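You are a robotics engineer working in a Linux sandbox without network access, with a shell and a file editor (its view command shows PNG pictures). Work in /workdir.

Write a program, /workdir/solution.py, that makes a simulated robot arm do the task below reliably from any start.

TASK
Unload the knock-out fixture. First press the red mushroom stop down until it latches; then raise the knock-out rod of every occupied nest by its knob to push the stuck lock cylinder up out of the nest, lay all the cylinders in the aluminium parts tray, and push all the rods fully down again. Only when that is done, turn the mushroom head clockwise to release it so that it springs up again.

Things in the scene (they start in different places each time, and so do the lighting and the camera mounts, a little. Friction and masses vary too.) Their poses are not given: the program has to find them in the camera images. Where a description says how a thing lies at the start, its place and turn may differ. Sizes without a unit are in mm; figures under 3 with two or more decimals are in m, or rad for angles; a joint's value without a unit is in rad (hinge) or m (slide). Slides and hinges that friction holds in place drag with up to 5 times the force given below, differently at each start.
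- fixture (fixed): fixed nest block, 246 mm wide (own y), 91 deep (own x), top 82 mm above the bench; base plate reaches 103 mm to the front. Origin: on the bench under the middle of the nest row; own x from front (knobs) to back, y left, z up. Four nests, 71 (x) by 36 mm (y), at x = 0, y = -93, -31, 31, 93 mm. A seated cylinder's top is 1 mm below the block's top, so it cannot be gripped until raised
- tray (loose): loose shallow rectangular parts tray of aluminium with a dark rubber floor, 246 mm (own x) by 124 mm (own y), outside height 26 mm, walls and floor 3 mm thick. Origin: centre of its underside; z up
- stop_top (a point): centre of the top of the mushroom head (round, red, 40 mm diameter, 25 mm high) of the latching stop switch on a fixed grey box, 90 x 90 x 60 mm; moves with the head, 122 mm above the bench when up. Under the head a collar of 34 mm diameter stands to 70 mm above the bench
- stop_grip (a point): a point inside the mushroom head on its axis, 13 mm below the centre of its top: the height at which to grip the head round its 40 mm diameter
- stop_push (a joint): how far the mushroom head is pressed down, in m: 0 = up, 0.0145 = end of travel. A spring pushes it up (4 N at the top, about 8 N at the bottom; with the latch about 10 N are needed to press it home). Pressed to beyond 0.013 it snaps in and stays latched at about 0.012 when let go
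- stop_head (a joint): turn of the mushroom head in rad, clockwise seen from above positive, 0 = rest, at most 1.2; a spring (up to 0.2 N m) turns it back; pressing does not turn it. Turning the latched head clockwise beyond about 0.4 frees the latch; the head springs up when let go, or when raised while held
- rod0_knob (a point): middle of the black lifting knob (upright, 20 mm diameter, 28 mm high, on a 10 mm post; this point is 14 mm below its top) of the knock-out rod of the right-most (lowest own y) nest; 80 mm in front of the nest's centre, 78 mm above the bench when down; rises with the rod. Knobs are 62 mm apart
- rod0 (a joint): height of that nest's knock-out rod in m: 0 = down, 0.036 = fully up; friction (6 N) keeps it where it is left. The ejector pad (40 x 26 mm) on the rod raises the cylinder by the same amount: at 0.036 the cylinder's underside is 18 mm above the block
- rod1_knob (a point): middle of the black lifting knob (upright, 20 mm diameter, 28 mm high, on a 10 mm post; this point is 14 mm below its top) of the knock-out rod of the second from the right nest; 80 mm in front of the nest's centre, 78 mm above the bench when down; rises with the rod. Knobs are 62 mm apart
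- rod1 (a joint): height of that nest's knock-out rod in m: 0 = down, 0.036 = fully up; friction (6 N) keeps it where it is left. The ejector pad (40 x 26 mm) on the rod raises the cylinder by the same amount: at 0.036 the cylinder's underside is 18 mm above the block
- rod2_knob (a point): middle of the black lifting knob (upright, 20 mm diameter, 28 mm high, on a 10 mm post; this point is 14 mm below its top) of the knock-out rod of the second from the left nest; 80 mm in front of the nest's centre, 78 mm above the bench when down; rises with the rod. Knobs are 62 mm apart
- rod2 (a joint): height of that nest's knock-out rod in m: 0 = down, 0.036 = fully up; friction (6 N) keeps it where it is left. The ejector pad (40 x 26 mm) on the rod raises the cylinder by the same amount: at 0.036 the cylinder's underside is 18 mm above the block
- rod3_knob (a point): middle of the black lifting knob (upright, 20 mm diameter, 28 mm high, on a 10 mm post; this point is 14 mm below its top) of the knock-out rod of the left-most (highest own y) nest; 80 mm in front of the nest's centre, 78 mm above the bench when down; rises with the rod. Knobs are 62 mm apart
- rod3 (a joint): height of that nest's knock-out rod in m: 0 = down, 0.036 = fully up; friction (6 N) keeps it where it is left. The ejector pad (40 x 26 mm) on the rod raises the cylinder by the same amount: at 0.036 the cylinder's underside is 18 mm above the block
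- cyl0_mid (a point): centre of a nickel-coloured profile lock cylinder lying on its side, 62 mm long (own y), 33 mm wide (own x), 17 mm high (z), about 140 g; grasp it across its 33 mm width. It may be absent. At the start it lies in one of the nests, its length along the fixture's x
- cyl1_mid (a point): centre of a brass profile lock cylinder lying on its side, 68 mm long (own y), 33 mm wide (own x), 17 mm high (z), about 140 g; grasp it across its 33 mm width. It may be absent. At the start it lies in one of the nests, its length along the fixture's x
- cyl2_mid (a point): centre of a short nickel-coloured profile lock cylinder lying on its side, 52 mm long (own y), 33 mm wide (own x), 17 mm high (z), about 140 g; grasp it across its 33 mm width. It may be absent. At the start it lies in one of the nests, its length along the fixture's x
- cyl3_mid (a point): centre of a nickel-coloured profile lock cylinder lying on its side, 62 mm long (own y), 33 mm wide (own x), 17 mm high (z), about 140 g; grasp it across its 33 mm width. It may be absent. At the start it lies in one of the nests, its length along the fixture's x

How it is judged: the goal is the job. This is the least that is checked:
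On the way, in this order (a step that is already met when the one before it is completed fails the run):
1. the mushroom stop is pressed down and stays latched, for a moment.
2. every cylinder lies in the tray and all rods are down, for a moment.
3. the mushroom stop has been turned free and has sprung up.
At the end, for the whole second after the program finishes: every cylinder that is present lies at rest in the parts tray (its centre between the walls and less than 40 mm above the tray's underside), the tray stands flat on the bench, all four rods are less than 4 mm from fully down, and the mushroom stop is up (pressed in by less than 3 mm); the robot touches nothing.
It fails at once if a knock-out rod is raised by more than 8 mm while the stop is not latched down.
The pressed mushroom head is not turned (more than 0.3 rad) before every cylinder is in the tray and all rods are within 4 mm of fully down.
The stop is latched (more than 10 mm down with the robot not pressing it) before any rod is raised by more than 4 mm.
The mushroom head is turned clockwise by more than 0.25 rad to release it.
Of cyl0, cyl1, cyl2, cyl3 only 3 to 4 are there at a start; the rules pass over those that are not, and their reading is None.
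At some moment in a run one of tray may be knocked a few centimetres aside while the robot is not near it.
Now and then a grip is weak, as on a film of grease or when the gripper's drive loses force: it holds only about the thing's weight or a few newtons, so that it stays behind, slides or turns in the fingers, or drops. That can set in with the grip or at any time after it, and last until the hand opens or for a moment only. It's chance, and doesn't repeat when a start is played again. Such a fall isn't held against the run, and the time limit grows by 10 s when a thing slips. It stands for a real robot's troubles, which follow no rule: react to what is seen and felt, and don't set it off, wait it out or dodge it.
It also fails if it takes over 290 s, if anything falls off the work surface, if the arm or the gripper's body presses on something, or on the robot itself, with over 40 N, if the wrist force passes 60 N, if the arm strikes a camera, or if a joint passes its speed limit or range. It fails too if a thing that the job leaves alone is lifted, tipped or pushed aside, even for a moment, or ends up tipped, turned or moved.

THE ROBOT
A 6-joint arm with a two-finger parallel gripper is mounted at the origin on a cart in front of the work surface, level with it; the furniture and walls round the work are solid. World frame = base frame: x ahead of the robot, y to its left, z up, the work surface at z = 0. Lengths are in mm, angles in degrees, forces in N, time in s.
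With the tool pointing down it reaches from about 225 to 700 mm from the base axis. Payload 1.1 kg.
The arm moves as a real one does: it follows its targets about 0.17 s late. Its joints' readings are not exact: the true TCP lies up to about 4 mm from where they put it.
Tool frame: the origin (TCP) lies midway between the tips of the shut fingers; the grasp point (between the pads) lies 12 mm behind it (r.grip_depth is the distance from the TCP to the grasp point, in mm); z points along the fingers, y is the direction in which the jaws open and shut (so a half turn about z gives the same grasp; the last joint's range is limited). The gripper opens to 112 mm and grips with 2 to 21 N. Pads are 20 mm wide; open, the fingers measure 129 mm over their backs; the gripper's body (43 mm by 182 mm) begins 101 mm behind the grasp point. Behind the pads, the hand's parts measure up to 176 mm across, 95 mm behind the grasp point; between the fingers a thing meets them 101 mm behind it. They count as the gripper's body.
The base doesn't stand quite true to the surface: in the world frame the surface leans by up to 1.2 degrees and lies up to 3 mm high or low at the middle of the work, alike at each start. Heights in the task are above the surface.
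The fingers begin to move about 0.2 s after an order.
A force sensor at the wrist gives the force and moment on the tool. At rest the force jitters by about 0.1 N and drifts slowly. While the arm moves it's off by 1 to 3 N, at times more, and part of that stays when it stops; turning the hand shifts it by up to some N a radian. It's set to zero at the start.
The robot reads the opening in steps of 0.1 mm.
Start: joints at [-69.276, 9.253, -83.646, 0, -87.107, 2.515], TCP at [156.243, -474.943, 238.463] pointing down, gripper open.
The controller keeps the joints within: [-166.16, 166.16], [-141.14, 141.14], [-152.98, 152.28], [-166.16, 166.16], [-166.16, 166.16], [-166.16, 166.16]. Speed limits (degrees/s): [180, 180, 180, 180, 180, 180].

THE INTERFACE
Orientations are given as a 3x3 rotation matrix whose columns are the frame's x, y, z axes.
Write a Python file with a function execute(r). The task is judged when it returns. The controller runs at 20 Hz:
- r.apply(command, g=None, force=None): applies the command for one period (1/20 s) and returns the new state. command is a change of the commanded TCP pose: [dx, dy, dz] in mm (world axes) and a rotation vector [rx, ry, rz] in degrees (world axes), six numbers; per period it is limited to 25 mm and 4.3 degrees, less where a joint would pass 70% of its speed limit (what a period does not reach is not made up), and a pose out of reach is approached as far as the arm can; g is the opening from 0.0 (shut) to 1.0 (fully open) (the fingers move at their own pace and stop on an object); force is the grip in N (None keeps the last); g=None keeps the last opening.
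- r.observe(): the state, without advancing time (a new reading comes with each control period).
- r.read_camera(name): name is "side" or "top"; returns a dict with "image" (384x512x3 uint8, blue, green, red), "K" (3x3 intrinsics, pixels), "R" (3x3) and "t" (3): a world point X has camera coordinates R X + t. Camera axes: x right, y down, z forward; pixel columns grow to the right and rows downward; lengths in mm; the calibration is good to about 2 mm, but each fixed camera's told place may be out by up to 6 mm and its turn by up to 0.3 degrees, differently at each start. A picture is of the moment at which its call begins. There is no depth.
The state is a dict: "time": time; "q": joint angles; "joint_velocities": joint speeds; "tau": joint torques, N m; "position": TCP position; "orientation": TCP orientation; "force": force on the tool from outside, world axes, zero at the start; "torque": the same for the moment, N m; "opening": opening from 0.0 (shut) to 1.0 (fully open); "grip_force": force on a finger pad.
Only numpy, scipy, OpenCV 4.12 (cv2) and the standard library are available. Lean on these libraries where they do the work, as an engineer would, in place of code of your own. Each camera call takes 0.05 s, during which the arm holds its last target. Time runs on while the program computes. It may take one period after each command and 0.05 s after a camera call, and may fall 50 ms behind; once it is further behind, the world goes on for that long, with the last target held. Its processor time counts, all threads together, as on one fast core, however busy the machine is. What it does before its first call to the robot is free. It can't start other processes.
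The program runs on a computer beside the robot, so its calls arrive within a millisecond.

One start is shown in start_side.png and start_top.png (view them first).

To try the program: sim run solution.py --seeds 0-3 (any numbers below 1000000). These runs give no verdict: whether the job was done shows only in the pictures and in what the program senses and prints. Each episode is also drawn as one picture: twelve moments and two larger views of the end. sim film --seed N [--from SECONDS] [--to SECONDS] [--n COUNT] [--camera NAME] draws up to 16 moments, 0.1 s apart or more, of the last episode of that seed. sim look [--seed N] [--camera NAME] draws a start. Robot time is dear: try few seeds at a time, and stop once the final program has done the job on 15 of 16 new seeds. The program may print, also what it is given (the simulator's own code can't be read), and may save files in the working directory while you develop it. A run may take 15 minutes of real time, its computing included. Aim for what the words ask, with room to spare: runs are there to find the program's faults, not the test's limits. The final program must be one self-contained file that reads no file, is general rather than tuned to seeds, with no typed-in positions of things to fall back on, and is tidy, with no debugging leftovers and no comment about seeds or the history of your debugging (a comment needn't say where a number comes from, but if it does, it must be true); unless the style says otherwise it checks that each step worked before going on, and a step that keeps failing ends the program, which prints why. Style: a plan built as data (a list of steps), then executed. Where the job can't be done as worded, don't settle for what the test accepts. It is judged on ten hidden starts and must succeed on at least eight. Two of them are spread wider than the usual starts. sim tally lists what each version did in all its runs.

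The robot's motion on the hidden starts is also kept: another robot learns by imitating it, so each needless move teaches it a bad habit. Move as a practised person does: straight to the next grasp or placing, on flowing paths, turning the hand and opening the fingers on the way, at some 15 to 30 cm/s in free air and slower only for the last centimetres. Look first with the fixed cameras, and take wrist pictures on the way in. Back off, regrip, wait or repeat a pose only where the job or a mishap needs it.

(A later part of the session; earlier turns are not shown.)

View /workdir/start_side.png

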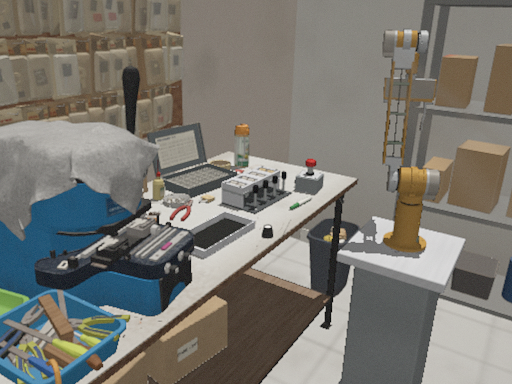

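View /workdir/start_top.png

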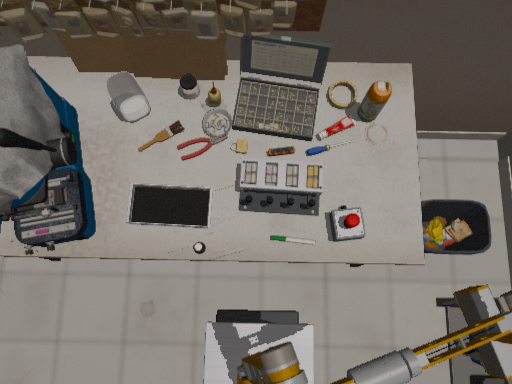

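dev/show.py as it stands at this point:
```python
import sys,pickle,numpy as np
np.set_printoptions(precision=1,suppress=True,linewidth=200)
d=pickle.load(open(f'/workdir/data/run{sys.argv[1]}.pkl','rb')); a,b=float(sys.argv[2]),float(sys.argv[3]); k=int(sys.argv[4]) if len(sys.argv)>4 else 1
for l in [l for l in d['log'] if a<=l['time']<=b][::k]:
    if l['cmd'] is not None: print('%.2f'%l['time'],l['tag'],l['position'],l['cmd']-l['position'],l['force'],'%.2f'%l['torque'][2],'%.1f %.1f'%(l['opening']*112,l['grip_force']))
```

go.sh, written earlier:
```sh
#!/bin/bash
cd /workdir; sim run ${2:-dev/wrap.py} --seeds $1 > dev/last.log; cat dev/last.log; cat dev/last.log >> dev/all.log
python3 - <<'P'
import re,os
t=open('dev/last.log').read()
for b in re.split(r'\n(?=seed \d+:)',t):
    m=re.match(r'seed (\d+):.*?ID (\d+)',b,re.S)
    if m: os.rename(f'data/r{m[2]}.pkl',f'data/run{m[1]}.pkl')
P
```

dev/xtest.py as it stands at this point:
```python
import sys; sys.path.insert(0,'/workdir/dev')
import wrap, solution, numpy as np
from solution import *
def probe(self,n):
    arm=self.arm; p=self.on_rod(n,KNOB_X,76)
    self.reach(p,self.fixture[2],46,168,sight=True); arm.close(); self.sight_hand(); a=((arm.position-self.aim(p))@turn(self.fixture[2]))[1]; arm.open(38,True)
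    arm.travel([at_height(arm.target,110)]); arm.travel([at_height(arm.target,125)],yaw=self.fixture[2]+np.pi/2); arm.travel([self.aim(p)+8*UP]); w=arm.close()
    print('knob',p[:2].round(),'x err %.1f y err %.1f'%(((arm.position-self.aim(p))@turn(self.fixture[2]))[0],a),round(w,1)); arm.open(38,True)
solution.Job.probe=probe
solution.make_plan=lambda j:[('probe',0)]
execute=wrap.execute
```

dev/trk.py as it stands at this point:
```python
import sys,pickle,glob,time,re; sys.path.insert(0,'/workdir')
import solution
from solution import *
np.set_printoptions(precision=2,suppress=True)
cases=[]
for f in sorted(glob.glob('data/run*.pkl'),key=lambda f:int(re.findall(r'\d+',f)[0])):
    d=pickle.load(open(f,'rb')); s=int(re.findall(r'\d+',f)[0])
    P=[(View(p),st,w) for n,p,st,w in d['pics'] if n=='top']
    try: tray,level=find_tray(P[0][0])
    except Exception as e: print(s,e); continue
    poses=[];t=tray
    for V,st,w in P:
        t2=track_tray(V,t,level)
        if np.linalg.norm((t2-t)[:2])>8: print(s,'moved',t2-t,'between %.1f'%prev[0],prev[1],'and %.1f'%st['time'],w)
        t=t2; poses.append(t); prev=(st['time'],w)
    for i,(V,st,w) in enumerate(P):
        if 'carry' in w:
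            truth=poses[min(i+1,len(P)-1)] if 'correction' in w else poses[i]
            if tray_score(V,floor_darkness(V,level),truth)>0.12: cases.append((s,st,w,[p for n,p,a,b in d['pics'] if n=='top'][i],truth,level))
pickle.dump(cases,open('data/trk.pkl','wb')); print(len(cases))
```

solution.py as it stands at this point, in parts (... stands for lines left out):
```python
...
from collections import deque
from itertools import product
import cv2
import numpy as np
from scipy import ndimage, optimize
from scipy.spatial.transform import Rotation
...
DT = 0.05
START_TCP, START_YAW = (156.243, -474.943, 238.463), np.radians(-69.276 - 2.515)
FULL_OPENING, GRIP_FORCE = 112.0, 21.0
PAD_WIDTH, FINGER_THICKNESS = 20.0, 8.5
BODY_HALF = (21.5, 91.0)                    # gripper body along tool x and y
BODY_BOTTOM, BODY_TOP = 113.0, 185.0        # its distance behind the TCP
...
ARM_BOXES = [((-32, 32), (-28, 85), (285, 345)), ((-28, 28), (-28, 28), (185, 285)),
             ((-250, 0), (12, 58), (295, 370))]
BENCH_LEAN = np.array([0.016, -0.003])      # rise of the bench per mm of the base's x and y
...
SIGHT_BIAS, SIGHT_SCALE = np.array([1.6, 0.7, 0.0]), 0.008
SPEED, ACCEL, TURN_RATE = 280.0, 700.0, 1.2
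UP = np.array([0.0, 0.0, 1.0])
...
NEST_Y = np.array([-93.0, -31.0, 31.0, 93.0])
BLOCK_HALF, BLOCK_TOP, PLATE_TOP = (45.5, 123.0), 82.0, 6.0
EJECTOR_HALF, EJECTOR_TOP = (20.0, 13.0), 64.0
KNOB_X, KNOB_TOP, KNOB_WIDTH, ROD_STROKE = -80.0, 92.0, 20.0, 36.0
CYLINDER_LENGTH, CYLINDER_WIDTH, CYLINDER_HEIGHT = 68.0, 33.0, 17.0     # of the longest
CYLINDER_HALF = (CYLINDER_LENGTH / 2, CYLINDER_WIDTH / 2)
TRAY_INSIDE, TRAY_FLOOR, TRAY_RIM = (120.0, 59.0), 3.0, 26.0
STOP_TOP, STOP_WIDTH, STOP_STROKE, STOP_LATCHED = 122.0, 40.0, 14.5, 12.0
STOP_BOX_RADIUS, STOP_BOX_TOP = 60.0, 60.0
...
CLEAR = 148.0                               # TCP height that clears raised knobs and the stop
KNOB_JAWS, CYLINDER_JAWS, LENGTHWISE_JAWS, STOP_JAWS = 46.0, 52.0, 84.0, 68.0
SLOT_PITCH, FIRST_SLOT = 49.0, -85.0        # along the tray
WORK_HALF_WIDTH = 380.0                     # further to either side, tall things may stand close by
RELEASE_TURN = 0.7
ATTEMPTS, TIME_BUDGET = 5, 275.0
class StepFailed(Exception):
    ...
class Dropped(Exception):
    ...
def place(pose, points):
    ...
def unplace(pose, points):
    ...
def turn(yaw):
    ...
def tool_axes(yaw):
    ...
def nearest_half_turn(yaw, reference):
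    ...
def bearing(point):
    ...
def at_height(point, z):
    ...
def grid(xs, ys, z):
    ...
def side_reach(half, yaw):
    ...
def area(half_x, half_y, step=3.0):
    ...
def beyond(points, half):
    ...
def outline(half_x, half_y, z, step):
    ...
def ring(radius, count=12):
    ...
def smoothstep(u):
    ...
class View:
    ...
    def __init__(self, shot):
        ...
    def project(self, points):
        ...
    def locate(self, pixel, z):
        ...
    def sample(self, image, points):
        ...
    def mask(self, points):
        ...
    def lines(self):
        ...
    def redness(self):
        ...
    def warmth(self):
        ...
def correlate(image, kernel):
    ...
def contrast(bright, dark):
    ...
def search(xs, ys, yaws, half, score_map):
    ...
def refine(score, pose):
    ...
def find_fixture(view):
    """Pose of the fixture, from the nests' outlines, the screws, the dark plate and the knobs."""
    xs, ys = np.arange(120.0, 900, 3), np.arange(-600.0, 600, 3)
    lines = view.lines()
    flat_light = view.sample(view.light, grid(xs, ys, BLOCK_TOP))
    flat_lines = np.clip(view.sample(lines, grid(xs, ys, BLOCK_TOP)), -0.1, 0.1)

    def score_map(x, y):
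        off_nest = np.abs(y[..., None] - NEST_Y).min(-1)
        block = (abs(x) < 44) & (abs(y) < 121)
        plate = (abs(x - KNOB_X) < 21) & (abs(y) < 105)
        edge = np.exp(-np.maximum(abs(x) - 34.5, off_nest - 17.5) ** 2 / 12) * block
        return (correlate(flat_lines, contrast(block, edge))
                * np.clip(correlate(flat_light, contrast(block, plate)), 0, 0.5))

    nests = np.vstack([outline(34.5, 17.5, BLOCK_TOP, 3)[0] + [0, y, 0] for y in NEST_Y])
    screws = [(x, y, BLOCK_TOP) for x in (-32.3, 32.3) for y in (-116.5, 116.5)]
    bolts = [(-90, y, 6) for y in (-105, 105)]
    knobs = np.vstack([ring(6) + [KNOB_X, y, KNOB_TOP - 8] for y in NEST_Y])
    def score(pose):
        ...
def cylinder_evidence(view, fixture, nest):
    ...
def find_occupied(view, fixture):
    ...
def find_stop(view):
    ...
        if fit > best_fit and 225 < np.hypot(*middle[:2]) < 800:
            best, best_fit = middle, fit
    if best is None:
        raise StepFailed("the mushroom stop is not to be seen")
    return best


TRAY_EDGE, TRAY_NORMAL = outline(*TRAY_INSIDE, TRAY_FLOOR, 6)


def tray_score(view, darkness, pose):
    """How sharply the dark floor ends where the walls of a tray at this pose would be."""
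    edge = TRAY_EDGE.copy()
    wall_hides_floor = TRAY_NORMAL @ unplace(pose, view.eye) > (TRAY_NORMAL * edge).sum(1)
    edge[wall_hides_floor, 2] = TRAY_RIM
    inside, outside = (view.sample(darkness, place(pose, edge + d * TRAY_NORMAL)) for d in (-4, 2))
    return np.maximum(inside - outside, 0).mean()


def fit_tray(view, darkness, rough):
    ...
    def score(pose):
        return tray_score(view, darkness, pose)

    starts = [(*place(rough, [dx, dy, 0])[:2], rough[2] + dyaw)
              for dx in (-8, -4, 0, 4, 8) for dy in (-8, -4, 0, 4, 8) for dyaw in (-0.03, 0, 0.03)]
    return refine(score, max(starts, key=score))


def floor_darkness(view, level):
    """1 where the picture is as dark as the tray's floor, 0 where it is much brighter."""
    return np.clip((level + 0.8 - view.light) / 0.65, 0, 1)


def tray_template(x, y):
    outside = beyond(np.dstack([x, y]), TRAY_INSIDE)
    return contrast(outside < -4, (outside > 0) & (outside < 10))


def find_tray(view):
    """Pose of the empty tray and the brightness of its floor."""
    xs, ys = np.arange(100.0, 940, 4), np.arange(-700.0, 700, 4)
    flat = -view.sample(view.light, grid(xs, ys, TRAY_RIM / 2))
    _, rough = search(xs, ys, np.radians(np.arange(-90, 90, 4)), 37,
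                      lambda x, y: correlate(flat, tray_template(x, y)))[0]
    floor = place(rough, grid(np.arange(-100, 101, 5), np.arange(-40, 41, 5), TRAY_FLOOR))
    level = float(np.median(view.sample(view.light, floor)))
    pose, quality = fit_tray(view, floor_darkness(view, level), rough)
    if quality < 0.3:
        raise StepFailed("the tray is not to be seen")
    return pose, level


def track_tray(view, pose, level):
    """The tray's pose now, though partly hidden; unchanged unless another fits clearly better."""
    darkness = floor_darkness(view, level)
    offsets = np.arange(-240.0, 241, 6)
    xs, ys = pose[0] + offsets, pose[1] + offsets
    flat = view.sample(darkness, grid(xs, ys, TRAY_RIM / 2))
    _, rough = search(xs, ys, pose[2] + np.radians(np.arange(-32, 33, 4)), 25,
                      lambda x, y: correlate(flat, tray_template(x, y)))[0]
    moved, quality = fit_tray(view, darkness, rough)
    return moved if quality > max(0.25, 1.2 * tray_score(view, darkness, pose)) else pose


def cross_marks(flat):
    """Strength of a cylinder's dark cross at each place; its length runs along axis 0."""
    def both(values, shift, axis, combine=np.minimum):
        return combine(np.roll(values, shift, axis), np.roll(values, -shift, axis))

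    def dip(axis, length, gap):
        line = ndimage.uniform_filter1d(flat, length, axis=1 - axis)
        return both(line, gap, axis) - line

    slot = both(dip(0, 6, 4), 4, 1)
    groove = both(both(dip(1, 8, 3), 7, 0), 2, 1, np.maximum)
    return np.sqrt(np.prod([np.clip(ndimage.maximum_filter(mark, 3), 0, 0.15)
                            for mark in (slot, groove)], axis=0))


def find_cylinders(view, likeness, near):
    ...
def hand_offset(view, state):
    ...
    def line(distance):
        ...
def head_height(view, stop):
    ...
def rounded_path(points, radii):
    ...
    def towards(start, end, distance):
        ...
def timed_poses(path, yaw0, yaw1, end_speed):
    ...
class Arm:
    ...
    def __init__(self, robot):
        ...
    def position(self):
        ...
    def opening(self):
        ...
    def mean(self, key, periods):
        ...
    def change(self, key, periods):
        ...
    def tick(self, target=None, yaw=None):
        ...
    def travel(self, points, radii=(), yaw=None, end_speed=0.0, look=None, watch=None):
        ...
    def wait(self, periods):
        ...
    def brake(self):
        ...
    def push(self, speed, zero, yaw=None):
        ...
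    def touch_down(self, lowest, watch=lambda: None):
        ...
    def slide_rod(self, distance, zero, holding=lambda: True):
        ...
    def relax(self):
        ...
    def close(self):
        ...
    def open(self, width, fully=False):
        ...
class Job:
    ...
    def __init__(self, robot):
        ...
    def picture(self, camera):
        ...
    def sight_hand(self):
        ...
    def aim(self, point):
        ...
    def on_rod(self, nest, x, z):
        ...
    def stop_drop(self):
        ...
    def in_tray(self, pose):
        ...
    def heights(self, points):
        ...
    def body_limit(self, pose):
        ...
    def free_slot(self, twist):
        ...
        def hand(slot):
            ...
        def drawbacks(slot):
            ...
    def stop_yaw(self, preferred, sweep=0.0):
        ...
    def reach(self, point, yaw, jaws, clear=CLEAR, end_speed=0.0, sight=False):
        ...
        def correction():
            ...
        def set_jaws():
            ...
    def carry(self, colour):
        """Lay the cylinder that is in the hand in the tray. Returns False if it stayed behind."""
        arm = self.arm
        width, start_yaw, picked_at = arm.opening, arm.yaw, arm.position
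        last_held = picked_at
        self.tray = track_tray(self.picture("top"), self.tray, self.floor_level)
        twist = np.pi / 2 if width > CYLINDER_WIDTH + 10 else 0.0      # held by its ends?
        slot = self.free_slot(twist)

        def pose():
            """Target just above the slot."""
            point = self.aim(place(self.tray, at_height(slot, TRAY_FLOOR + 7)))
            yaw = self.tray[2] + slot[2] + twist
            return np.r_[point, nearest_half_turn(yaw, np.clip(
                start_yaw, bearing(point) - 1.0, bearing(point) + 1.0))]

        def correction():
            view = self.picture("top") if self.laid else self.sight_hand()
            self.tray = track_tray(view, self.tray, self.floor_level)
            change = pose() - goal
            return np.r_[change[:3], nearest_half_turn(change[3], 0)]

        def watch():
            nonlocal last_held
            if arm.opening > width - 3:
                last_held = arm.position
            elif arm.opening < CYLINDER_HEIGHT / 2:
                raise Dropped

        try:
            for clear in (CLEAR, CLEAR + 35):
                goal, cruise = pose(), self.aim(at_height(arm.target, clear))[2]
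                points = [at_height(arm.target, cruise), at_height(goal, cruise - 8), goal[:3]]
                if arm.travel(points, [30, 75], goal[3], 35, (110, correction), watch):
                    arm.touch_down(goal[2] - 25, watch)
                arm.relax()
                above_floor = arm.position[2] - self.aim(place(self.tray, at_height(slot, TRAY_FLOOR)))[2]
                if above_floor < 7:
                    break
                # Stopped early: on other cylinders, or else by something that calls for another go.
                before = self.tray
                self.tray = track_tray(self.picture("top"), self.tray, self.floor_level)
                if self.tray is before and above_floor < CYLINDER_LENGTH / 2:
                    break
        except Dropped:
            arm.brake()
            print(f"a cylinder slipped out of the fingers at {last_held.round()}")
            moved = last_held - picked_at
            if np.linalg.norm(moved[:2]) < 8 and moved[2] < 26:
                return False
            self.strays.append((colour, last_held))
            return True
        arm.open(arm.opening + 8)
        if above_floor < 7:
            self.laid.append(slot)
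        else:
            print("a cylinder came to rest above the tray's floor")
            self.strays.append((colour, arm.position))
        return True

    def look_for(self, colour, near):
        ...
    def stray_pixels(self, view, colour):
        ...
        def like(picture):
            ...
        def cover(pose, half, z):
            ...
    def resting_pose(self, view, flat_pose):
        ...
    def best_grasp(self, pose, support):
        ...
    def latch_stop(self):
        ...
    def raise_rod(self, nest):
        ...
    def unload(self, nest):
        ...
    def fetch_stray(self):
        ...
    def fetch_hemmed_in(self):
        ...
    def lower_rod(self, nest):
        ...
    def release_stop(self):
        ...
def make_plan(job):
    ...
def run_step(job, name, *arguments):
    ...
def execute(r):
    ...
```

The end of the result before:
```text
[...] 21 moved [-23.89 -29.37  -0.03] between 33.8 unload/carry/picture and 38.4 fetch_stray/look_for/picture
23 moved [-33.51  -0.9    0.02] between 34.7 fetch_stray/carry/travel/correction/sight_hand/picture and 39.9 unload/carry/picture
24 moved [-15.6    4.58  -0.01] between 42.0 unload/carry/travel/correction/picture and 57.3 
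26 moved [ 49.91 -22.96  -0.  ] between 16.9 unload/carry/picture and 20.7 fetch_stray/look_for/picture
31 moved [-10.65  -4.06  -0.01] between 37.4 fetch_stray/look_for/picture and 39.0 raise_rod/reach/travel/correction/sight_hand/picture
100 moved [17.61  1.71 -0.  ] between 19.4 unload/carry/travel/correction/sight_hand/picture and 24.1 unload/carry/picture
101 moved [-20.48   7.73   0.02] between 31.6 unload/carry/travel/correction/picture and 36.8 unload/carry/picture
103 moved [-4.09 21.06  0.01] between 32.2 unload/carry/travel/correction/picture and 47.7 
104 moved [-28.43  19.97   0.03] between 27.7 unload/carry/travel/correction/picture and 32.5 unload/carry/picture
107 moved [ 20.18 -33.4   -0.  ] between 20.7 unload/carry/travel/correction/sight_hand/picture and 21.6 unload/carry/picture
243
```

```bash
cd /workdir && cat > dev/trk2.py <<'P'
import sys,pickle,time; sys.path.insert(0,'/workdir')
import solution
from solution import *
np.set_printoptions(precision=2,suppress=True)
cases=[c for c in pickle.load(open('data/trk.pkl','rb'))]
def new(view,pose,level):
    darkness = floor_darkness(view, level)
    def score(p): return tray_score(view,darkness,p)
    shifts=np.arange(-90.,91,3)
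    best=[]
    for yaw in pose[2]+np.radians(np.arange(-9,10,3)):
        frame=(*pose[:2],yaw)
        edge=tray_edge(view,frame)
        moves=grid(shifts,shifts,0).reshape(-1,1,3)
        inside,outside=(view.sample(darkness,place(frame,edge+d*TRAY_NORMAL)+moves) for d in(-4,2))
        sc=np.maximum(inside-outside,0).mean(1); i=sc.argmax()
        best.append((sc[i],(*(pose[:2]+moves[i,0,:2]),yaw)))
    moved,quality=refine(score,max(best)[1])
    return moved if quality > max(0.2, 1.2 * score(pose)) else pose
def tray_edge(view,pose):
    edge = TRAY_EDGE.copy()
    wall_hides_floor = TRAY_NORMAL @ unplace(pose, view.eye) > (TRAY_NORMAL * edge).sum(1)
    edge[wall_hides_floor, 2] = TRAY_RIM
    return edge
def test(fn,name):
    rng=np.random.default_rng(0); n=bad=fp=0; T=0; bl=[]
    for s,st,w,p,truth,level in cases:
        if 'correction' not in w: continue
        V=View(p); t=fn(V,truth,level); e=unplace(truth,at_height(t,0))[:2]
        if np.abs(e).max()>6: fp+=1; print('  fp',s,'%.1f'%st['time'],e)
        for k in range(2):
            a=rng.uniform(0,6.28); m=rng.uniform(20,58); prior=truth+[m*np.cos(a),m*np.sin(a),rng.uniform(-.04,.04)]
            t0=time.process_time(); t=fn(V,prior,level); T+=time.process_time()-t0; n+=1
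            e=unplace(truth,at_height(t,0))[:2]
            if np.abs(e).max()>6: bad+=1; bl.append((s,round(st['time'],1),round(float(tray_score(V,floor_darkness(V,level),truth)),2),t is prior,e.round().tolist()))
    print(name,'n',n,'bad',bad,'fp',fp,'ms %.0f'%(T/n*1000)); print(bl)
if __name__=='__main__':
    test(track_tray,'old'); test(new,'new')
P
OMP_NUM_THREADS=1 OPENBLAS_NUM_THREADS=1 python3 dev/trk2.py
```

```text
  fp 8 26.2 [-15.17  -4.84]
old n 212 bad 47 fp 1 ms 23
[(5, 26.4, 0.39, True, [-3.0, 53.0]), (5, 33.2, 0.41, False, [-1.0, -8.0]), (5, 33.2, 0.41, False, [-0.0, -8.0]), (7, 23.8, 0.46, True, [-14.0, -28.0]), (8, 26.2, 0.14, False, [-15.0, -5.0]), (8, 26.2, 0.14, False, [-15.0, -5.0]), (9, 22.6, 0.41, False, [-1.0, -17.0]), (9, 22.6, 0.41, False, [-1.0, -17.0]), (9, 36.9, 0.4, False, [20.0, 1.0]), (9, 36.9, 0.4, False, [39.0, 1.0]), (9, 44.8, 0.22, True, [-29.0, 5.0]), (10, 24.7, 0.37, False, [-19.0, -0.0]), (13, 43.4, 0.23, True, [-8.0, 45.0]), (19, 38.1, 0.37, False, [72.0, -0.0]), (19, 38.1, 0.37, False, [72.0, -0.0]), (21, 29.1, 0.42, False, [0.0, -11.0]), (21, 29.1, 0.42, False, [1.0, -10.0]), (21, 42.2, 0.26, True, [-22.0, -9.0]), (21, 42.2, 0.26, True, [35.0, 16.0]), (21, 50.3, 0.35, False, [8.0, -10.0]), (21, 50.3, 0.35, False, [8.0, -10.0]), (21, 57.2, 0.3, True, [33.0, -27.0]), (21, 57.2, 0.3, True, [-11.0, -40.0]), (22, 46.0, 0.45, False, [-1.0, -15.0]), (24, 35.3, 0.48, True, [27.0, 17.0]), (24, 35.3, 0.48, True, [20.0, -26.0]), (25, 37.8, 0.4, True, [-23.0, -15.0]), (26, 47.6, 0.41, True, [-5.0, -23.0]), (26, 47.6, 0.41, True, [-18.0, 21.0]), (28, 23.9, 0.51, False, [-0.0, -14.0]), (28, 23.9, 0.51, False, [-0.0, -14.0]), (28, 30.7, 0.52, False, [2.0, -8.0]), (28, 30.7, 0.52, False, [2.0, -8.0]), (31, 55.1, 0.39, True, [-31.0, -16.0]), (100, 25.8, 0.33, False, [-0.0, -11.0]), (100, 25.8, 0.33, False, [-0.0, -11.0]), (100, 32.7, 0.31, True, [-49.0, 16.0]), (100, 32.7, 0.31, True, [44.0, -34.0]), (102, 22.6, 0.42, False, [0.0, -23.0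]), (102, 22.6, 0.42, False, [0.0, -23.0]), (102, 28.6, 0.45, False, [5.0, -26.0]), (102, 35.2, 0.41, False, [18.0, -52.0]), (102, 35.2, 0.41, False, [18.0, -52.0]), (105, 19.8, 0.57, False, [-17.0, 0.0]), (107, 20.7, 0.3, True, [22.0, 29.0]), (107, 20.7, 0.3, True, [-39.0, 27.0]), (107, 21.7, 0.5, False, [31.0, 0.0])]
  fp 8 26.2 [-15.22  -4.79]
  fp 21 42.2 [-1.08  8.96]
new n 212 bad 12 fp 2 ms 445
[(8, 26.2, 0.14, False, [-15.0, -5.0]), (8, 26.2, 0.14, False, [-15.0, -5.0]), (21, 29.1, 0.42, False, [0.0, -11.0]), (21, 29.1, 0.42, False, [0.0, -11.0]), (21, 42.2, 0.26, False, [-1.0, 9.0]), (21, 42.2, 0.26, False, [-1.0, 9.0]), (21, 50.3, 0.35, False, [8.0, -10.0]), (21, 50.3, 0.35, False, [8.0, -10.0]), (21, 57.2, 0.3, False, [9.0, -5.0]), (21, 57.2, 0.3, False, [9.0, -5.0]), (100, 25.8, 0.33, False, [-0.0, -11.0]), (100, 32.7, 0.31, False, [-1.0, -10.0])]
```

```bash
cd /workdir && cp solution.py dev/solution_v10.py && python3 - <<'P'
s=open('solution.py').read()
a=s.index('def tray_score(view'); b=s.index('def floor_darkness')
s=s[:a]+'''def tray_scores(view, darkness, pose, shifts=np.zeros((1, 3))):
    """How sharply the dark floor ends at the walls of a tray at this pose, for each shift of it."""
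    edge = TRAY_EDGE.copy()
    wall_hides_floor = TRAY_NORMAL @ unplace(pose, view.eye) > (TRAY_NORMAL * edge).sum(1)
    edge[wall_hides_floor, 2] = TRAY_RIM
    centre = at_height(pose, TRAY_RIM / 2)
    moves = np.float32(view.project(centre + shifts) - view.project(centre))[:, None]
    inside, outside = (cv2.remap(darkness, np.float32(view.project(points)) + moves, None, cv2.INTER_LINEAR)
                       for points in (place(pose, edge + d * TRAY_NORMAL) for d in (-4, 2)))
    return np.maximum(inside - outside, 0).mean(axis=1)


def fit_tray(view, darkness, rough, reach):
    """The best tray pose within reach of a rough one, and its score."""
    shifts = area(reach, reach, 4)
    yaws = rough[2] + 0.035 * np.arange(-3, 4)
    scores = np.array([tray_scores(view, darkness, (*rough[:2], yaw), shifts) for yaw in yaws])
    i, j = np.unravel_index(scores.argmax(), scores.shape)
    return refine(lambda pose: tray_scores(view, darkness, pose)[0], (*(shifts[j, :2] + rough[:2]), yaws[i]))


'''+s[b:]
s=s.replace("TRAY_EDGE, TRAY_NORMAL = outline(*TRAY_INSIDE, TRAY_FLOOR, 6)","TRAY_EDGE, TRAY_NORMAL = outline(*TRAY_INSIDE, TRAY_FLOOR, 10)")
s=s.replace("fit_tray(view, floor_darkness(view, level), rough)","fit_tray(view, floor_darkness(view, level), rough, 16)")
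a=s.index('    offsets = np.arange(-240.0, 241, 6)'); b=s.index('def cross_marks')
s=s[:a]+'''    moved, quality = fit_tray(view, darkness, pose, 80)
    return moved if quality > max(0.22, 1.2 * tray_scores(view, darkness, pose)[0]) else pose


'''+s[b:]
open('solution.py','w').write(s)
P
cat > dev/trk3.py <<'P'
import sys,glob; sys.path.insert(0,'/workdir'); sys.path.insert(0,'/workdir/dev')
import solution, solution_v10 as old
solution.tray_score=lambda V,d,p: solution.tray_scores(V,d,p)[0]
from trk2 import *
test(track_tray,'new')
# unobstructed pictures and first find
rng=np.random.default_rng(1); E=[]
for s,st,w,p,truth,level in cases:
    if 'correction' in w: continue
    V=View(p); a=rng.uniform(0,6.28); m=rng.uniform(20,75); prior=truth+[m*np.cos(a),m*np.sin(a),rng.uniform(-.12,.12)]
    t=track_tray(V,prior,level); E.append(abs(t-truth))
    if E[-1][:2].max()>4: print(s,w,st['time'],t-truth)
print('clear',len(E),np.max(E,0))
E=[]
for f in glob.glob('data/run*.pkl'):
    V=View(pickle.load(open(f,'rb'))['pics'][0][1]); E.append(abs(find_tray(V)[0]-old.find_tray(V)[0]))
print('first',len(E),np.max(E,0))
P
OMP_NUM_THREADS=1 OPENBLAS_NUM_THREADS=1 python3 dev/trk3.py
```

```text
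  fp 8 26.2 [-15.5   -4.51]
  fp 21 42.2 [-0.62  9.09]
new n 212 bad 13 fp 2 ms 40
[(8, 26.2, 0.13, False, [-16.0, -5.0]), (8, 26.2, 0.13, False, [-16.0, -5.0]), (10, 31.3, 0.45, False, [7.0, -0.0]), (19, 31.4, 0.34, False, [6.0, 1.0]), (19, 31.4, 0.34, False, [17.0, 1.0]), (21, 29.1, 0.41, False, [9.0, -0.0]), (21, 42.2, 0.25, False, [-1.0, 9.0]), (21, 42.2, 0.25, False, [-1.0, 9.0]), (21, 50.3, 0.34, False, [8.0, -10.0]), (21, 57.2, 0.3, False, [6.0, 0.0]), (26, 47.6, 0.4, False, [10.0, 0.0]), (100, 32.7, 0.3, False, [-1.0, -10.0]), (100, 32.7, 0.3, False, [-1.0, -10.0])]
21 fetch_stray/carry/picture 27.325 [-0.73  9.06 -0.01]
21 fetch_stray/carry/picture 42.1417 [-0.5   9.08  0.  ]
100 unload/carry/picture 17.7083 [ 0.16  7.19 -0.  ]
clear 137 [3.26 9.08 0.02]
first 40 [0.63 0.47 0.01]
```

```bash
cd /workdir && python3 - <<'P'
import sys,pickle; sys.path.insert(0,'/workdir')
from solution import *
np.set_printoptions(precision=2,suppress=True,linewidth=200)
o=[]
for s,st,w,p,truth,level in pickle.load(open('data/trk.pkl','rb')):
    if (s,round(st['time'],1)) in((21,27.3),(21,42.1),(100,17.7),(100,32.7)):
        V=View(p); dk=floor_darkness(V,level); sh=np.array([[0,y,0] for y in range(-14,15,2)])@turn(truth[2]).T
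        print(s,tray_scores(V,dk,truth,sh))
        c=V.project(at_height(truth,0)); im=cv2.resize(cv2.getRectSubPix(p['image'],(110,110),tuple(c)),None,fx=4.3,fy=4.3,interpolation=cv2.INTER_CUBIC)
        for q in V.project(place(truth,outline(*TRAY_INSIDE,26,30)[0])): cv2.circle(im,tuple(((q-c+55)*4.3).astype(int)),1,(0,255,0),-1)
        o.append(im)
cv2.imwrite('pics/z.png',np.hstack(o))
P
```

View /workdir/pics/z.png

```text
21 [0.19 0.24 0.3  0.26 0.19 0.19 0.31 0.4  0.3  0.21 0.23 0.33 0.34 0.25 0.17]
21 [0.16 0.18 0.21 0.21 0.2  0.19 0.22 0.25 0.2  0.18 0.24 0.31 0.3  0.22 0.17]
100 [0.23 0.28 0.3  0.21 0.16 0.22 0.32 0.4  0.32 0.31 0.42 0.42 0.29 0.18 0.17]
100 [0.22 0.26 0.27 0.18 0.12 0.14 0.22 0.3  0.22 0.17 0.19 0.2  0.16 0.12 0.12]
```

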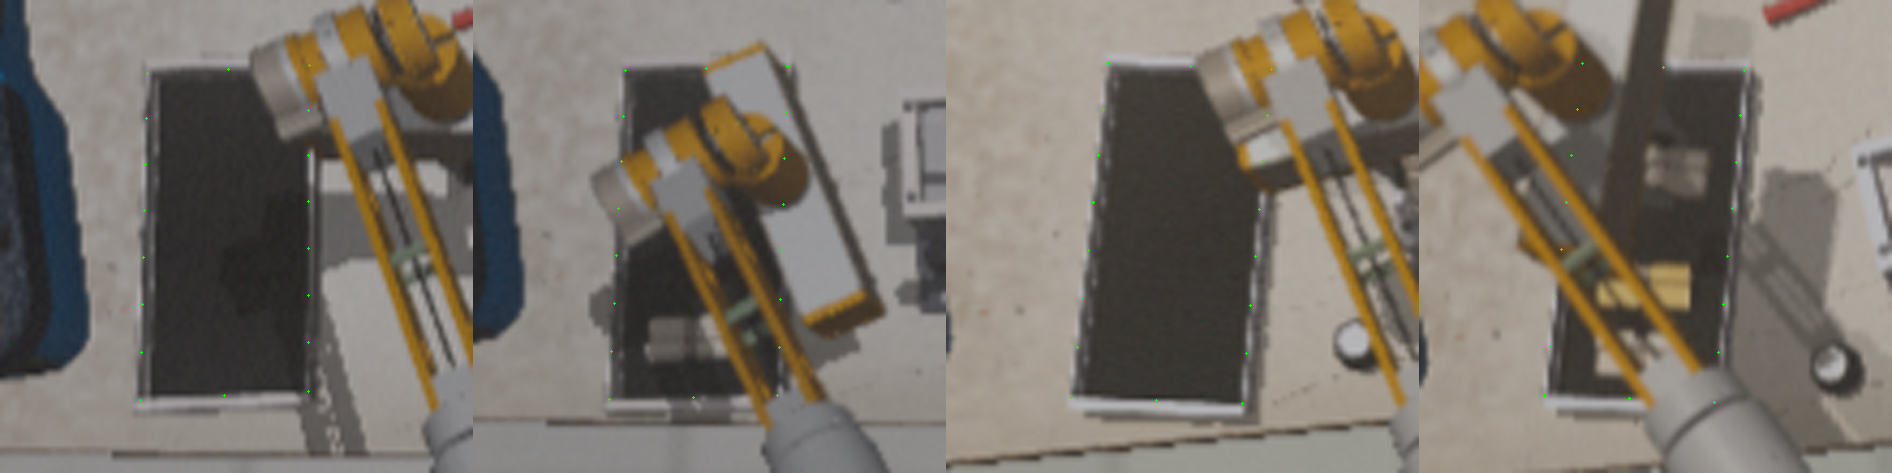

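```bash
cd /workdir && OMP_NUM_THREADS=1 OPENBLAS_NUM_THREADS=1 python3 - <<'P'
import sys,pickle,time; sys.path.insert(0,'/workdir')
from solution import *
np.set_printoptions(precision=2,suppress=True,linewidth=200)
R=[]
for s,st,w,p,truth,level in pickle.load(open('data/trk.pkl','rb')):
    V=View(p); dk=floor_darkness(V,level); sh=area(80,80,4); own=sh@turn(truth[2]); far=(abs(own[:,0])>8)|(abs(own[:,1])>16)
    sc=np.array([tray_scores(V,dk,(*truth[:2],truth[2]+y),sh[far]) for y in 0.035*np.arange(-3,4)])
    t=tray_scores(V,dk,truth)[0]; R.append((sc.max()/t,t,sc.max(),s,st['time'],*own[far][sc.max(0).argmax()][:2]))
R=np.array(sorted(R,reverse=True)); print(R[:14])
t0=time.process_time(); View(p); t1=time.process_time(); hand_offset(V,st); t2=time.process_time(); track_tray(V,truth,level); print(t1-t0,t2-t1,time.process_time()-t2)
P
```

```text
[[  3.06   0.13   0.4    8.    26.2  -16.19  -4.42]
 [  2.52   0.17   0.43  28.    46.52  10.93   3.16]
 [  2.16   0.24   0.52  13.    43.35   9.24   3.7 ]
 [  1.92   0.21   0.41   2.    45.29 -33.04   3.49]
 [  1.57   0.21   0.33   9.    44.81   8.04   1.99]
 [  1.53   0.24   0.36 106.    43.56   9.03   4.18]
 [  1.06   0.25   0.26  21.    42.14 -21.15  10.42]
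 [  1.04   0.25   0.26  21.    42.24 -21.15  10.42]
 [  1.     0.3    0.3   21.    57.19   9.57  -6.15]
 [  0.95   0.66   0.63  13.    34.5   16.77  -0.79]
 [  0.94   0.34   0.32  19.    31.38  37.11   1.11]
 [  0.94   0.53   0.5   13.    36.3   11.37   0.38]
 [  0.94   0.34   0.32  21.    50.34   9.45 -10.05]
 [  0.94   0.69   0.65 102.    33.33   8.2    1.1 ]]
0.0010933760000000348 0.014122137999999396 0.035735497000001004
```

```bash
cd /workdir && OMP_NUM_THREADS=1 python3 - <<'P'
import sys,pickle,time; sys.path.insert(0,'/workdir')
from solution import *
np.set_printoptions(precision=1,suppress=True,linewidth=200)
for s in (9,13,28,100,101,102,103,104,105,106):
    d=pickle.load(open(f'data/run{s}.pkl','rb')); P=[(View(p),st,w) for n,p,st,w in d['pics'] if n=='top']
    t0,level=find_tray(P[0][0]); out=[]
    for V,st,w in P[5:]:
        t,q=fit_tray(V,floor_darkness(V,level),t0,80); out.append('%.0f%s:(%.0f,%.0f)'%(st['time'],'c' if 'corr' in w else '',*unplace(t0,at_height(t,0))[:2]))
    print(s,' '.join(out))
P
python3 dev/show.py 106 44 46.2 2
```

```text
9 14:(0,0) 17:(-0,0) 21:(-0,0) 23c:(-1,1) 28:(2,-0) 29c:(0,1) 35:(3,0) 37c:(3,1) 42:(3,0) 45c:(3,1) 62:(-2,-1)
13 15:(0,-0) 19:(0,-0) 22:(-0,-0) 24c:(-0,-0) 28:(1,-1) 30c:(1,-1) 34:(3,-1) 36c:(4,-1) 41:(5,-1) 43c:(5,-1) 61:(11,-5)
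28 15:(0,0) 19:(-0,0) 22:(0,-0) 24c:(-0,1) 29:(1,1) 31c:(1,1) 36:(3,1) 38c:(3,2) 44:(4,1) 47c:(4,1) 64:(-1,-2)
100 14:(0,7) 18:(-0,7) 19c:(1,-10) 24:(17,4) 26c:(17,4) 31:(17,4) 33c:(18,4) 48:(17,4)
101 16:(-0,-0) 19:(-0,0) 22:(0,-0) 24c:(-0,-0) 30:(1,-1) 32c:(1,-1) 37:(-19,9) 39c:(-19,9) 44:(-19,9) 47c:(-19,9) 65:(-18,8)
102 15:(0,0) 18:(0,0) 21:(-0,0) 23c:(0,-1) 27:(1,0) 29c:(0,0) 33:(2,1) 35c:(2,1) 40:(3,1) 42c:(3,1) 59:(7,7)
103 14:(0,0) 17:(0,2) 19c:(-0,0) 23:(1,1) 25c:(-0,0) 30:(2,2) 32c:(2,2) 48:(-3,21)
104 13:(-0,0) 17:(-0,0) 20:(-0,0) 21c:(-0,-1) 26:(0,-0) 28c:(0,0) 33:(17,30) 35c:(18,30) 40:(18,30) 43c:(19,30) 60:(18,31)
105 16:(0,-0) 19:(0,-0) 20c:(0,0) 24:(1,-0) 26c:(1,-0) 31:(1,-0) 33c:(1,-0) 48:(1,-0)
106 14:(-0,0) 17:(-0,-0) 20:(-0,-0) 22c:(1,-0) 27:(-0,0) 29c:(1,-0) 34:(0,-0) 36c:(-0,1) 41:(-0,0) 44c:(0,0) 61:(0,-4)
44.01 unload/carry/travel [553.8 315.8  76.4] [ -2.3   0.6 -29.5] [ 0.2 -3.1 -0.7] -0.02 31.5 21.0
44.11 unload/carry/travel [553.7 316.6  59.3] [ -2.2  -0.2 -25.4] [-0.3 -2.6 -0.9] -0.02 31.5 21.0
44.21 unload/carry/travel [553.9 316.   44.4] [ -2.4   0.4 -20.8] [-0.9 -3.3 -1.5] -0.03 31.5 21.0
44.31 unload/carry/travel [554.2 314.   31.8] [ -2.7   2.3 -15.7] [ 0.  -4.8 -1.2] -0.02 31.5 21.0
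44.41 unload/carry/travel [553.1 315.   22.1] [ -1.6   1.4 -10.9] [-0.4 -4.  -2.2] -0.02 31.5 21.0
44.51 unload/carry/touch_down/push [552.6 315.3  15.4] [-1.2  1.  -7.7] [-0.7 -3.6 -1.6] -0.02 31.5 21.0
44.61 unload/carry/touch_down/push [552.2 315.8  10.8] [-0.9  0.6 -6.6] [-0.4 -3.9 -1.3] -0.02 31.5 21.0
44.71 unload/carry/touch_down/push [551.8 316.2   6.9] [-0.7  0.3 -6.2] [-0.3 -3.8 -1.3] -0.01 31.5 21.0
44.81 unload/carry/touch_down/push [551.6 316.5   4.8] [-0.6  0.  -7.6] [-1.6 -3.9  5.5] -0.01 31.5 25.6
44.91 unload/carry/open [551.7 316.6   4.7] [-0.  -0.1  0. ] [-2.2 -4.7  6.4] -0.04 31.5 25.7
45.01 unload/carry/open [551.6 316.6   4.8] [ 0.  -0.1  0. ] [-0.8 -3.8  5.4] -0.02 31.5 24.4
45.11 unload/carry/open [550.2 316.7   4.8] [ 1.4 -0.2 -0. ] [-3.7 -3.6  7.2] 0.02 34.5 3.6
45.21 lower_rod/reach/travel [548.1 317.4   4.9] [ 3.5 -0.8  3.3] [-3.7 -6.1  6.9] -0.06 38.9 3.5
45.31 lower_rod/reach/travel [547.8 317.4   5. ] [ 3.8 -0.9 13.3] [-1.1 -4.   2. ] -0.03 39.4 1.0
45.41 lower_rod/reach/travel [548.6 316.9   8.3] [ 3.  -0.4 26.9] [-0.3 -3.9 -0.2] -0.02 39.5 0.0
45.51 lower_rod/reach/travel [549.9 315.4  22.1] [ 1.7  1.2 36.8] [ 0.  -4.3 -1.3] -0.02 39.5 0.0
45.61 lower_rod/reach/travel [550.7 316.4  42.7] [ 0.9 -0.1 41.3] [ 0.1 -4.7  0.6] -0.02 39.5 0.0
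45.71 lower_rod/reach/travel [551.5 316.3  66.4] [-1.1 -3.2 39. ] [-0.6 -4.3  0.7] -0.03 31.2 0.0
45.81 lower_rod/reach/travel [550.8 315.2  89.1] [-2.9 -9.4 33.3] [-1.5 -3.7  1.3] -0.01 18.4 0.0
45.91 lower_rod/reach/travel [548.6 311.2 108.7] [ -4.6 -16.4  26.3] [-1.1 -3.1  0.2] -0.01 5.1 0.0
46.01 lower_rod/reach/travel [545.6 304.6 125.5] [ -6.9 -24.7  18. ] [-0.7 -2.6  0.3] -0.01 0.6 0.0
46.11 lower_rod/reach/travel [542.5 291.9 138.4] [-10.4 -30.9   9.5] [-0.9 -3.6 -0.1] -0.01 0.4 0.0
```

```bash
cd /workdir && python3 - <<'P'
s=open('solution.py').read()
s=s.replace('''                # Stopped early: on other cylinders, or else by something that calls for another go.
''','''                # Stopped early: on other cylinders, or else by something that calls for another go.
                print(f"the cylinder met something {above_floor:.0f} mm above the tray's floor")
''')
s=s.replace('''            print("a cylinder came to rest above the tray's floor")
''','')
s=s.replace('''    inside, outside = (cv2.remap(darkness, np.float32(view.project(points)) + moves, None, cv2.INTER_LINEAR)
                       for points in (place(pose, edge + d * TRAY_NORMAL) for d in (-4, 2)))
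''','''    pixels = (np.float32(view.project(place(pose, edge + d * TRAY_NORMAL))) for d in (-4, 2))
    inside, outside = (cv2.remap(darkness, uv + moves, None, cv2.INTER_LINEAR) for uv in pixels)
''')
s=s.replace('''    return refine(lambda pose: tray_scores(view, darkness, pose)[0], (*(shifts[j, :2] + rough[:2]), yaws[i]))
''','''    start = (*(shifts[j, :2] + rough[:2]), yaws[i])
    return refine(lambda pose: tray_scores(view, darkness, pose)[0], start)
''')
s=s.replace('''def tray_template(x, y):
    outside = beyond(np.dstack([x, y]), TRAY_INSIDE)
    return contrast(outside < -4, (outside > 0) & (outside < 10))


''','')
s=s.replace('''    _, rough = search(xs, ys, np.radians(np.arange(-90, 90, 4)), 37,
                      lambda x, y: correlate(flat, tray_template(x, y)))[0]
''','''
    def score_map(x, y):
        outside = beyond(np.dstack([x, y]), TRAY_INSIDE)
        return correlate(flat, contrast(outside < -4, (outside > 0) & (outside < 10)))

    _, rough = search(xs, ys, np.radians(np.arange(-90, 90, 4)), 37, score_map)[0]
''')
open('solution.py','w').write(s)
P
sed -n '/^TRAY_EDGE/,/^def cross_marks/p' solution.py; grep -n 'tray_score(\|tray_template' solution.py; awk 'length>110' solution.py; OMP_NUM_THREADS=1 python3 dev/trk3.py | cut -c1-150; md5sum solution.py
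```

```bash
cd /workdir && dev/go.sh 200-207 | grep -v -e sight -e drawn -e printed; python3 dev/an.py {200..207}
```

View /workdir/pics/z.png

```text
TRAY_EDGE, TRAY_NORMAL = outline(*TRAY_INSIDE, TRAY_FLOOR, 10)


def tray_scores(view, darkness, pose, shifts=np.zeros((1, 3))):
    """How sharply the dark floor ends at the walls of a tray at this pose, for each shift of it."""
    edge = TRAY_EDGE.copy()
    wall_hides_floor = TRAY_NORMAL @ unplace(pose, view.eye) > (TRAY_NORMAL * edge).sum(1)
    edge[wall_hides_floor, 2] = TRAY_RIM
    centre = at_height(pose, TRAY_RIM / 2)
    moves = np.float32(view.project(centre + shifts) - view.project(centre))[:, None]
    pixels = (np.float32(view.project(place(pose, edge + d * TRAY_NORMAL))) for d in (-4, 2))
    inside, outside = (cv2.remap(darkness, uv + moves, None, cv2.INTER_LINEAR) for uv in pixels)
    return np.maximum(inside - outside, 0).mean(axis=1)


def fit_tray(view, darkness, rough, reach):
    """The best tray pose within reach of a rough one, and its score."""
    shifts = area(reach, reach, 4)
    yaws = rough[2] + 0.035 * np.arange(-3, 4)
    scores = np.array([tray_scores(view, darkness, (*rough[:2], yaw), shifts) for yaw in yaws])
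    i, j = np.unravel_index(scores.argmax(), scores.shape)
    start = (*(shifts[j, :2] + rough[:2]), yaws[i])
    return refine(lambda pose: tray_scores(view, darkness, pose)[0], start)


def floor_darkness(view, level):
    """1 where the picture is as dark as the tray's floor, 0 where it is much brighter."""
    return np.clip((level + 0.8 - view.light) / 0.65, 0, 1)


def find_tray(view):
    """Pose of the empty tray and the brightness of its floor."""
    xs, ys = np.arange(100.0, 940, 4), np.arange(-700.0, 700, 4)
    flat = -view.sample(view.light, grid(xs, ys, TRAY_RIM / 2))

    def score_map(x, y):
        outside = beyond(np.dstack([x, y]), TRAY_INSIDE)
        return correlate(flat, contrast(outside < -4, (outside > 0) & (outside < 10)))

    _, rough = search(xs, ys, np.radians(np.arange(-90, 90, 4)), 37, score_map)[0]
    floor = place(rough, grid(np.arange(-100, 101, 5), np.arange(-40, 41, 5), TRAY_FLOOR))
    level = float(np.median(view.sample(view.light, floor)))
    pose, quality = fit_tray(view, floor_darkness(view, level), rough, 16)
    if quality < 0.3:
        raise StepFailed("the tray is not to be seen")
    return pose, level


def track_tray(view, pose, level):
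    """The tray's pose now, though partly hidden; unchanged unless another fits clearly better."""
    darkness = floor_darkness(view, level)
    moved, quality = fit_tray(view, darkness, pose, 80)
    return moved if quality > max(0.22, 1.2 * tray_scores(view, darkness, pose)[0]) else pose


def cross_marks(flat):
  fp 8 26.2 [-15.5   -4.51]
  fp 21 42.2 [-0.62  9.09]
new n 212 bad 13 fp 2 ms 37
[(8, 26.2, 0.13, False, [-16.0, -5.0]), (8, 26.2, 0.13, False, [-16.0, -5.0]), (10, 31.3, 0.45, False, [7.0, -0.0]), (19, 31.4, 0.34, False, [6.0, 1.0
21 fetch_stray/carry/picture 27.325 [-0.73  9.06 -0.01]
21 fetch_stray/carry/picture 42.1417 [-0.5   9.08  0.  ]
100 unload/carry/picture 17.7083 [ 0.16  7.19 -0.  ]
clear 137 [3.26 9.08 0.02]
first 40 [0.63 0.47 0.01]
2f1df8de3d7f795be7b1634b8bfa6757  solution.py
```

```text
seed 200: ran (59.92 s, 0.27 s of it while the program computed)
  peaks (forces smoothed over 0.04 s; joint_speed as a share of its limit): {'wrist_N': 28.21, 'joint_speed': 0.54}
    done: 4 cylinders in the tray, rods down, stop released
    bench 2.2 ID 152547
seed 201: ran (49.63 s, 0.23 s of it while the program computed)
  peaks (forces smoothed over 0.04 s; joint_speed as a share of its limit): {'wrist_N': 28.69, 'joint_speed': 0.39}
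    done: 3 cylinders in the tray, rods down, stop released
    bench 2.2 ID 356296
seed 202: ran (63.62 s, 0.17 s of it while the program computed)
  peaks (forces smoothed over 0.04 s; joint_speed as a share of its limit): {'wrist_N': 28.23, 'joint_speed': 0.54}
    done: 4 cylinders in the tray, rods down, stop released
    bench 2.5 ID 398998
seed 203: ran (60.13 s, 0.28 s of it while the program computed)
  peaks (forces smoothed over 0.04 s; joint_speed as a share of its limit): {'wrist_N': 29.08, 'joint_speed': 0.53}
    done: 4 cylinders in the tray, rods down, stop released
    bench 1.5 ID 379720
seed 204: ran (62.41 s, 0.26 s of it while the program computed)
  peaks (forces smoothed over 0.04 s; joint_speed as a share of its limit): {'wrist_N': 28.91, 'joint_speed': 0.39}
    done: 4 cylinders in the tray, rods down, stop released
    bench 2.4 ID 007439
seed 205: ran (49.01 s, 0.16 s of it while the program computed)
  peaks (forces smoothed over 0.04 s; joint_speed as a share of its limit): {'wrist_N': 28.37, 'joint_speed': 0.39}
    done: 3 cylinders in the tray, rods down, stop released
    bench 2.1 ID 091263
seed 206: ran (62.23 s, 0.23 s of it while the program computed)
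  peaks (forces smoothed over 0.04 s; joint_speed as a share of its limit): {'wrist_N': 28.58, 'joint_speed': 0.45}
    done: 4 cylinders in the tray, rods down, stop released
    bench 1.9 ID 442187
seed 207: ran (51.8 s, 0.15 s of it while the program computed)
  peaks (forces smoothed over 0.04 s; joint_speed as a share of its limit): {'wrist_N': 28.22, 'joint_speed': 0.39}
    done: 3 cylinders in the tray, rods down, stop released
    bench 1.9 ID 164949
8 run
200 tz 0.15 qv 95 q6 87 sync 2.0 rise [36.5 36.5 36.5 36.5] down [-0.1 -0.1 -0.   0.1] lay [0.3 0.5 4.6 0.7] dy [0.7 0.7 0.9 1.1] stop [ 494.2 -424.7] err [-0.5 -0.9] jolt 3.4 weak [] 0
201 tz 0.16 qv 70 q6 70 sync 1.4 rise [36.6 36.5 36.5] down [-0.1  0.   0.1] lay [0.2 0.2 0.2] dy [ 0.2  0.   0.  -0.4] stop [ 480.8 -382.3] err [ 0.2 -0.9] jolt 3.9 weak [] 0
202 tz 0.15 qv 96 q6 147 sync 2.8 rise [36.5 36.5 36.5 36.5] down [0.4 0.3 0.3 0.2] lay [1.  1.1 1.2 1.3] dy [-0.2  0.1  0.2  0.4] stop [511.2 411.7] err [-0.6  1.7] jolt 3.7 weak [] 0
203 tz 0.15 qv 95 q6 125 sync 1.2 rise [36.5 36.5 36.4 36.5] down [0.1 0.1 0.1 0.2] lay [0.4 0.6 0.7 0.9] dy [-0.1 -0.1 -0.  -0.3] stop [ 481.3 -212.1] err [ 1.2 -2.8] jolt 3.4 weak [] 0
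204 tz 0.15 qv 69 q6 67 sync 1.7 rise [36.5 36.4 36.5 36.4] down [0.1 0.1 0.1 0.2] lay [0.4 0.4 0.5 0.6] dy [1.2 1.  0.8 0.6] stop [ 456.1 -402.5] err [-0.4 -0.5] jolt 3.8 weak [] 0
205 tz 0.14 qv 69 q6 70 sync 1.7 rise [36.5 36.5 36.5] down [0.  0.  0.1] lay [0.4 0.4 0.3] dy [-0.5 -0.4 -0.4  0. ] stop [ 492.  -385.2] err [-0.2 -0.9] jolt 3.9 weak [] 0
206 tz 0.17 qv 81 q6 143 sync 2.5 rise [36.5 36.4 36.5 36.5] down [0.2 0.2 0.2 0.2] lay [0.6 0.7 0.9 1.3] dy [1.5 1.5 1.4 1.4] stop [523.2 349.3] err [0.1 1.3] jolt 3.9 weak [] 0
207 tz 0.14 qv 69 q6 84 sync 1.8 rise [36.5 36.5 36.5] down [ 0.1  0.  -0. ] lay [1.  1.1 1.3] dy [0.  1.  0.8 1.1] stop [567.9 314.1] err [1.  1.6] jolt 3.5 weak [] 0
```

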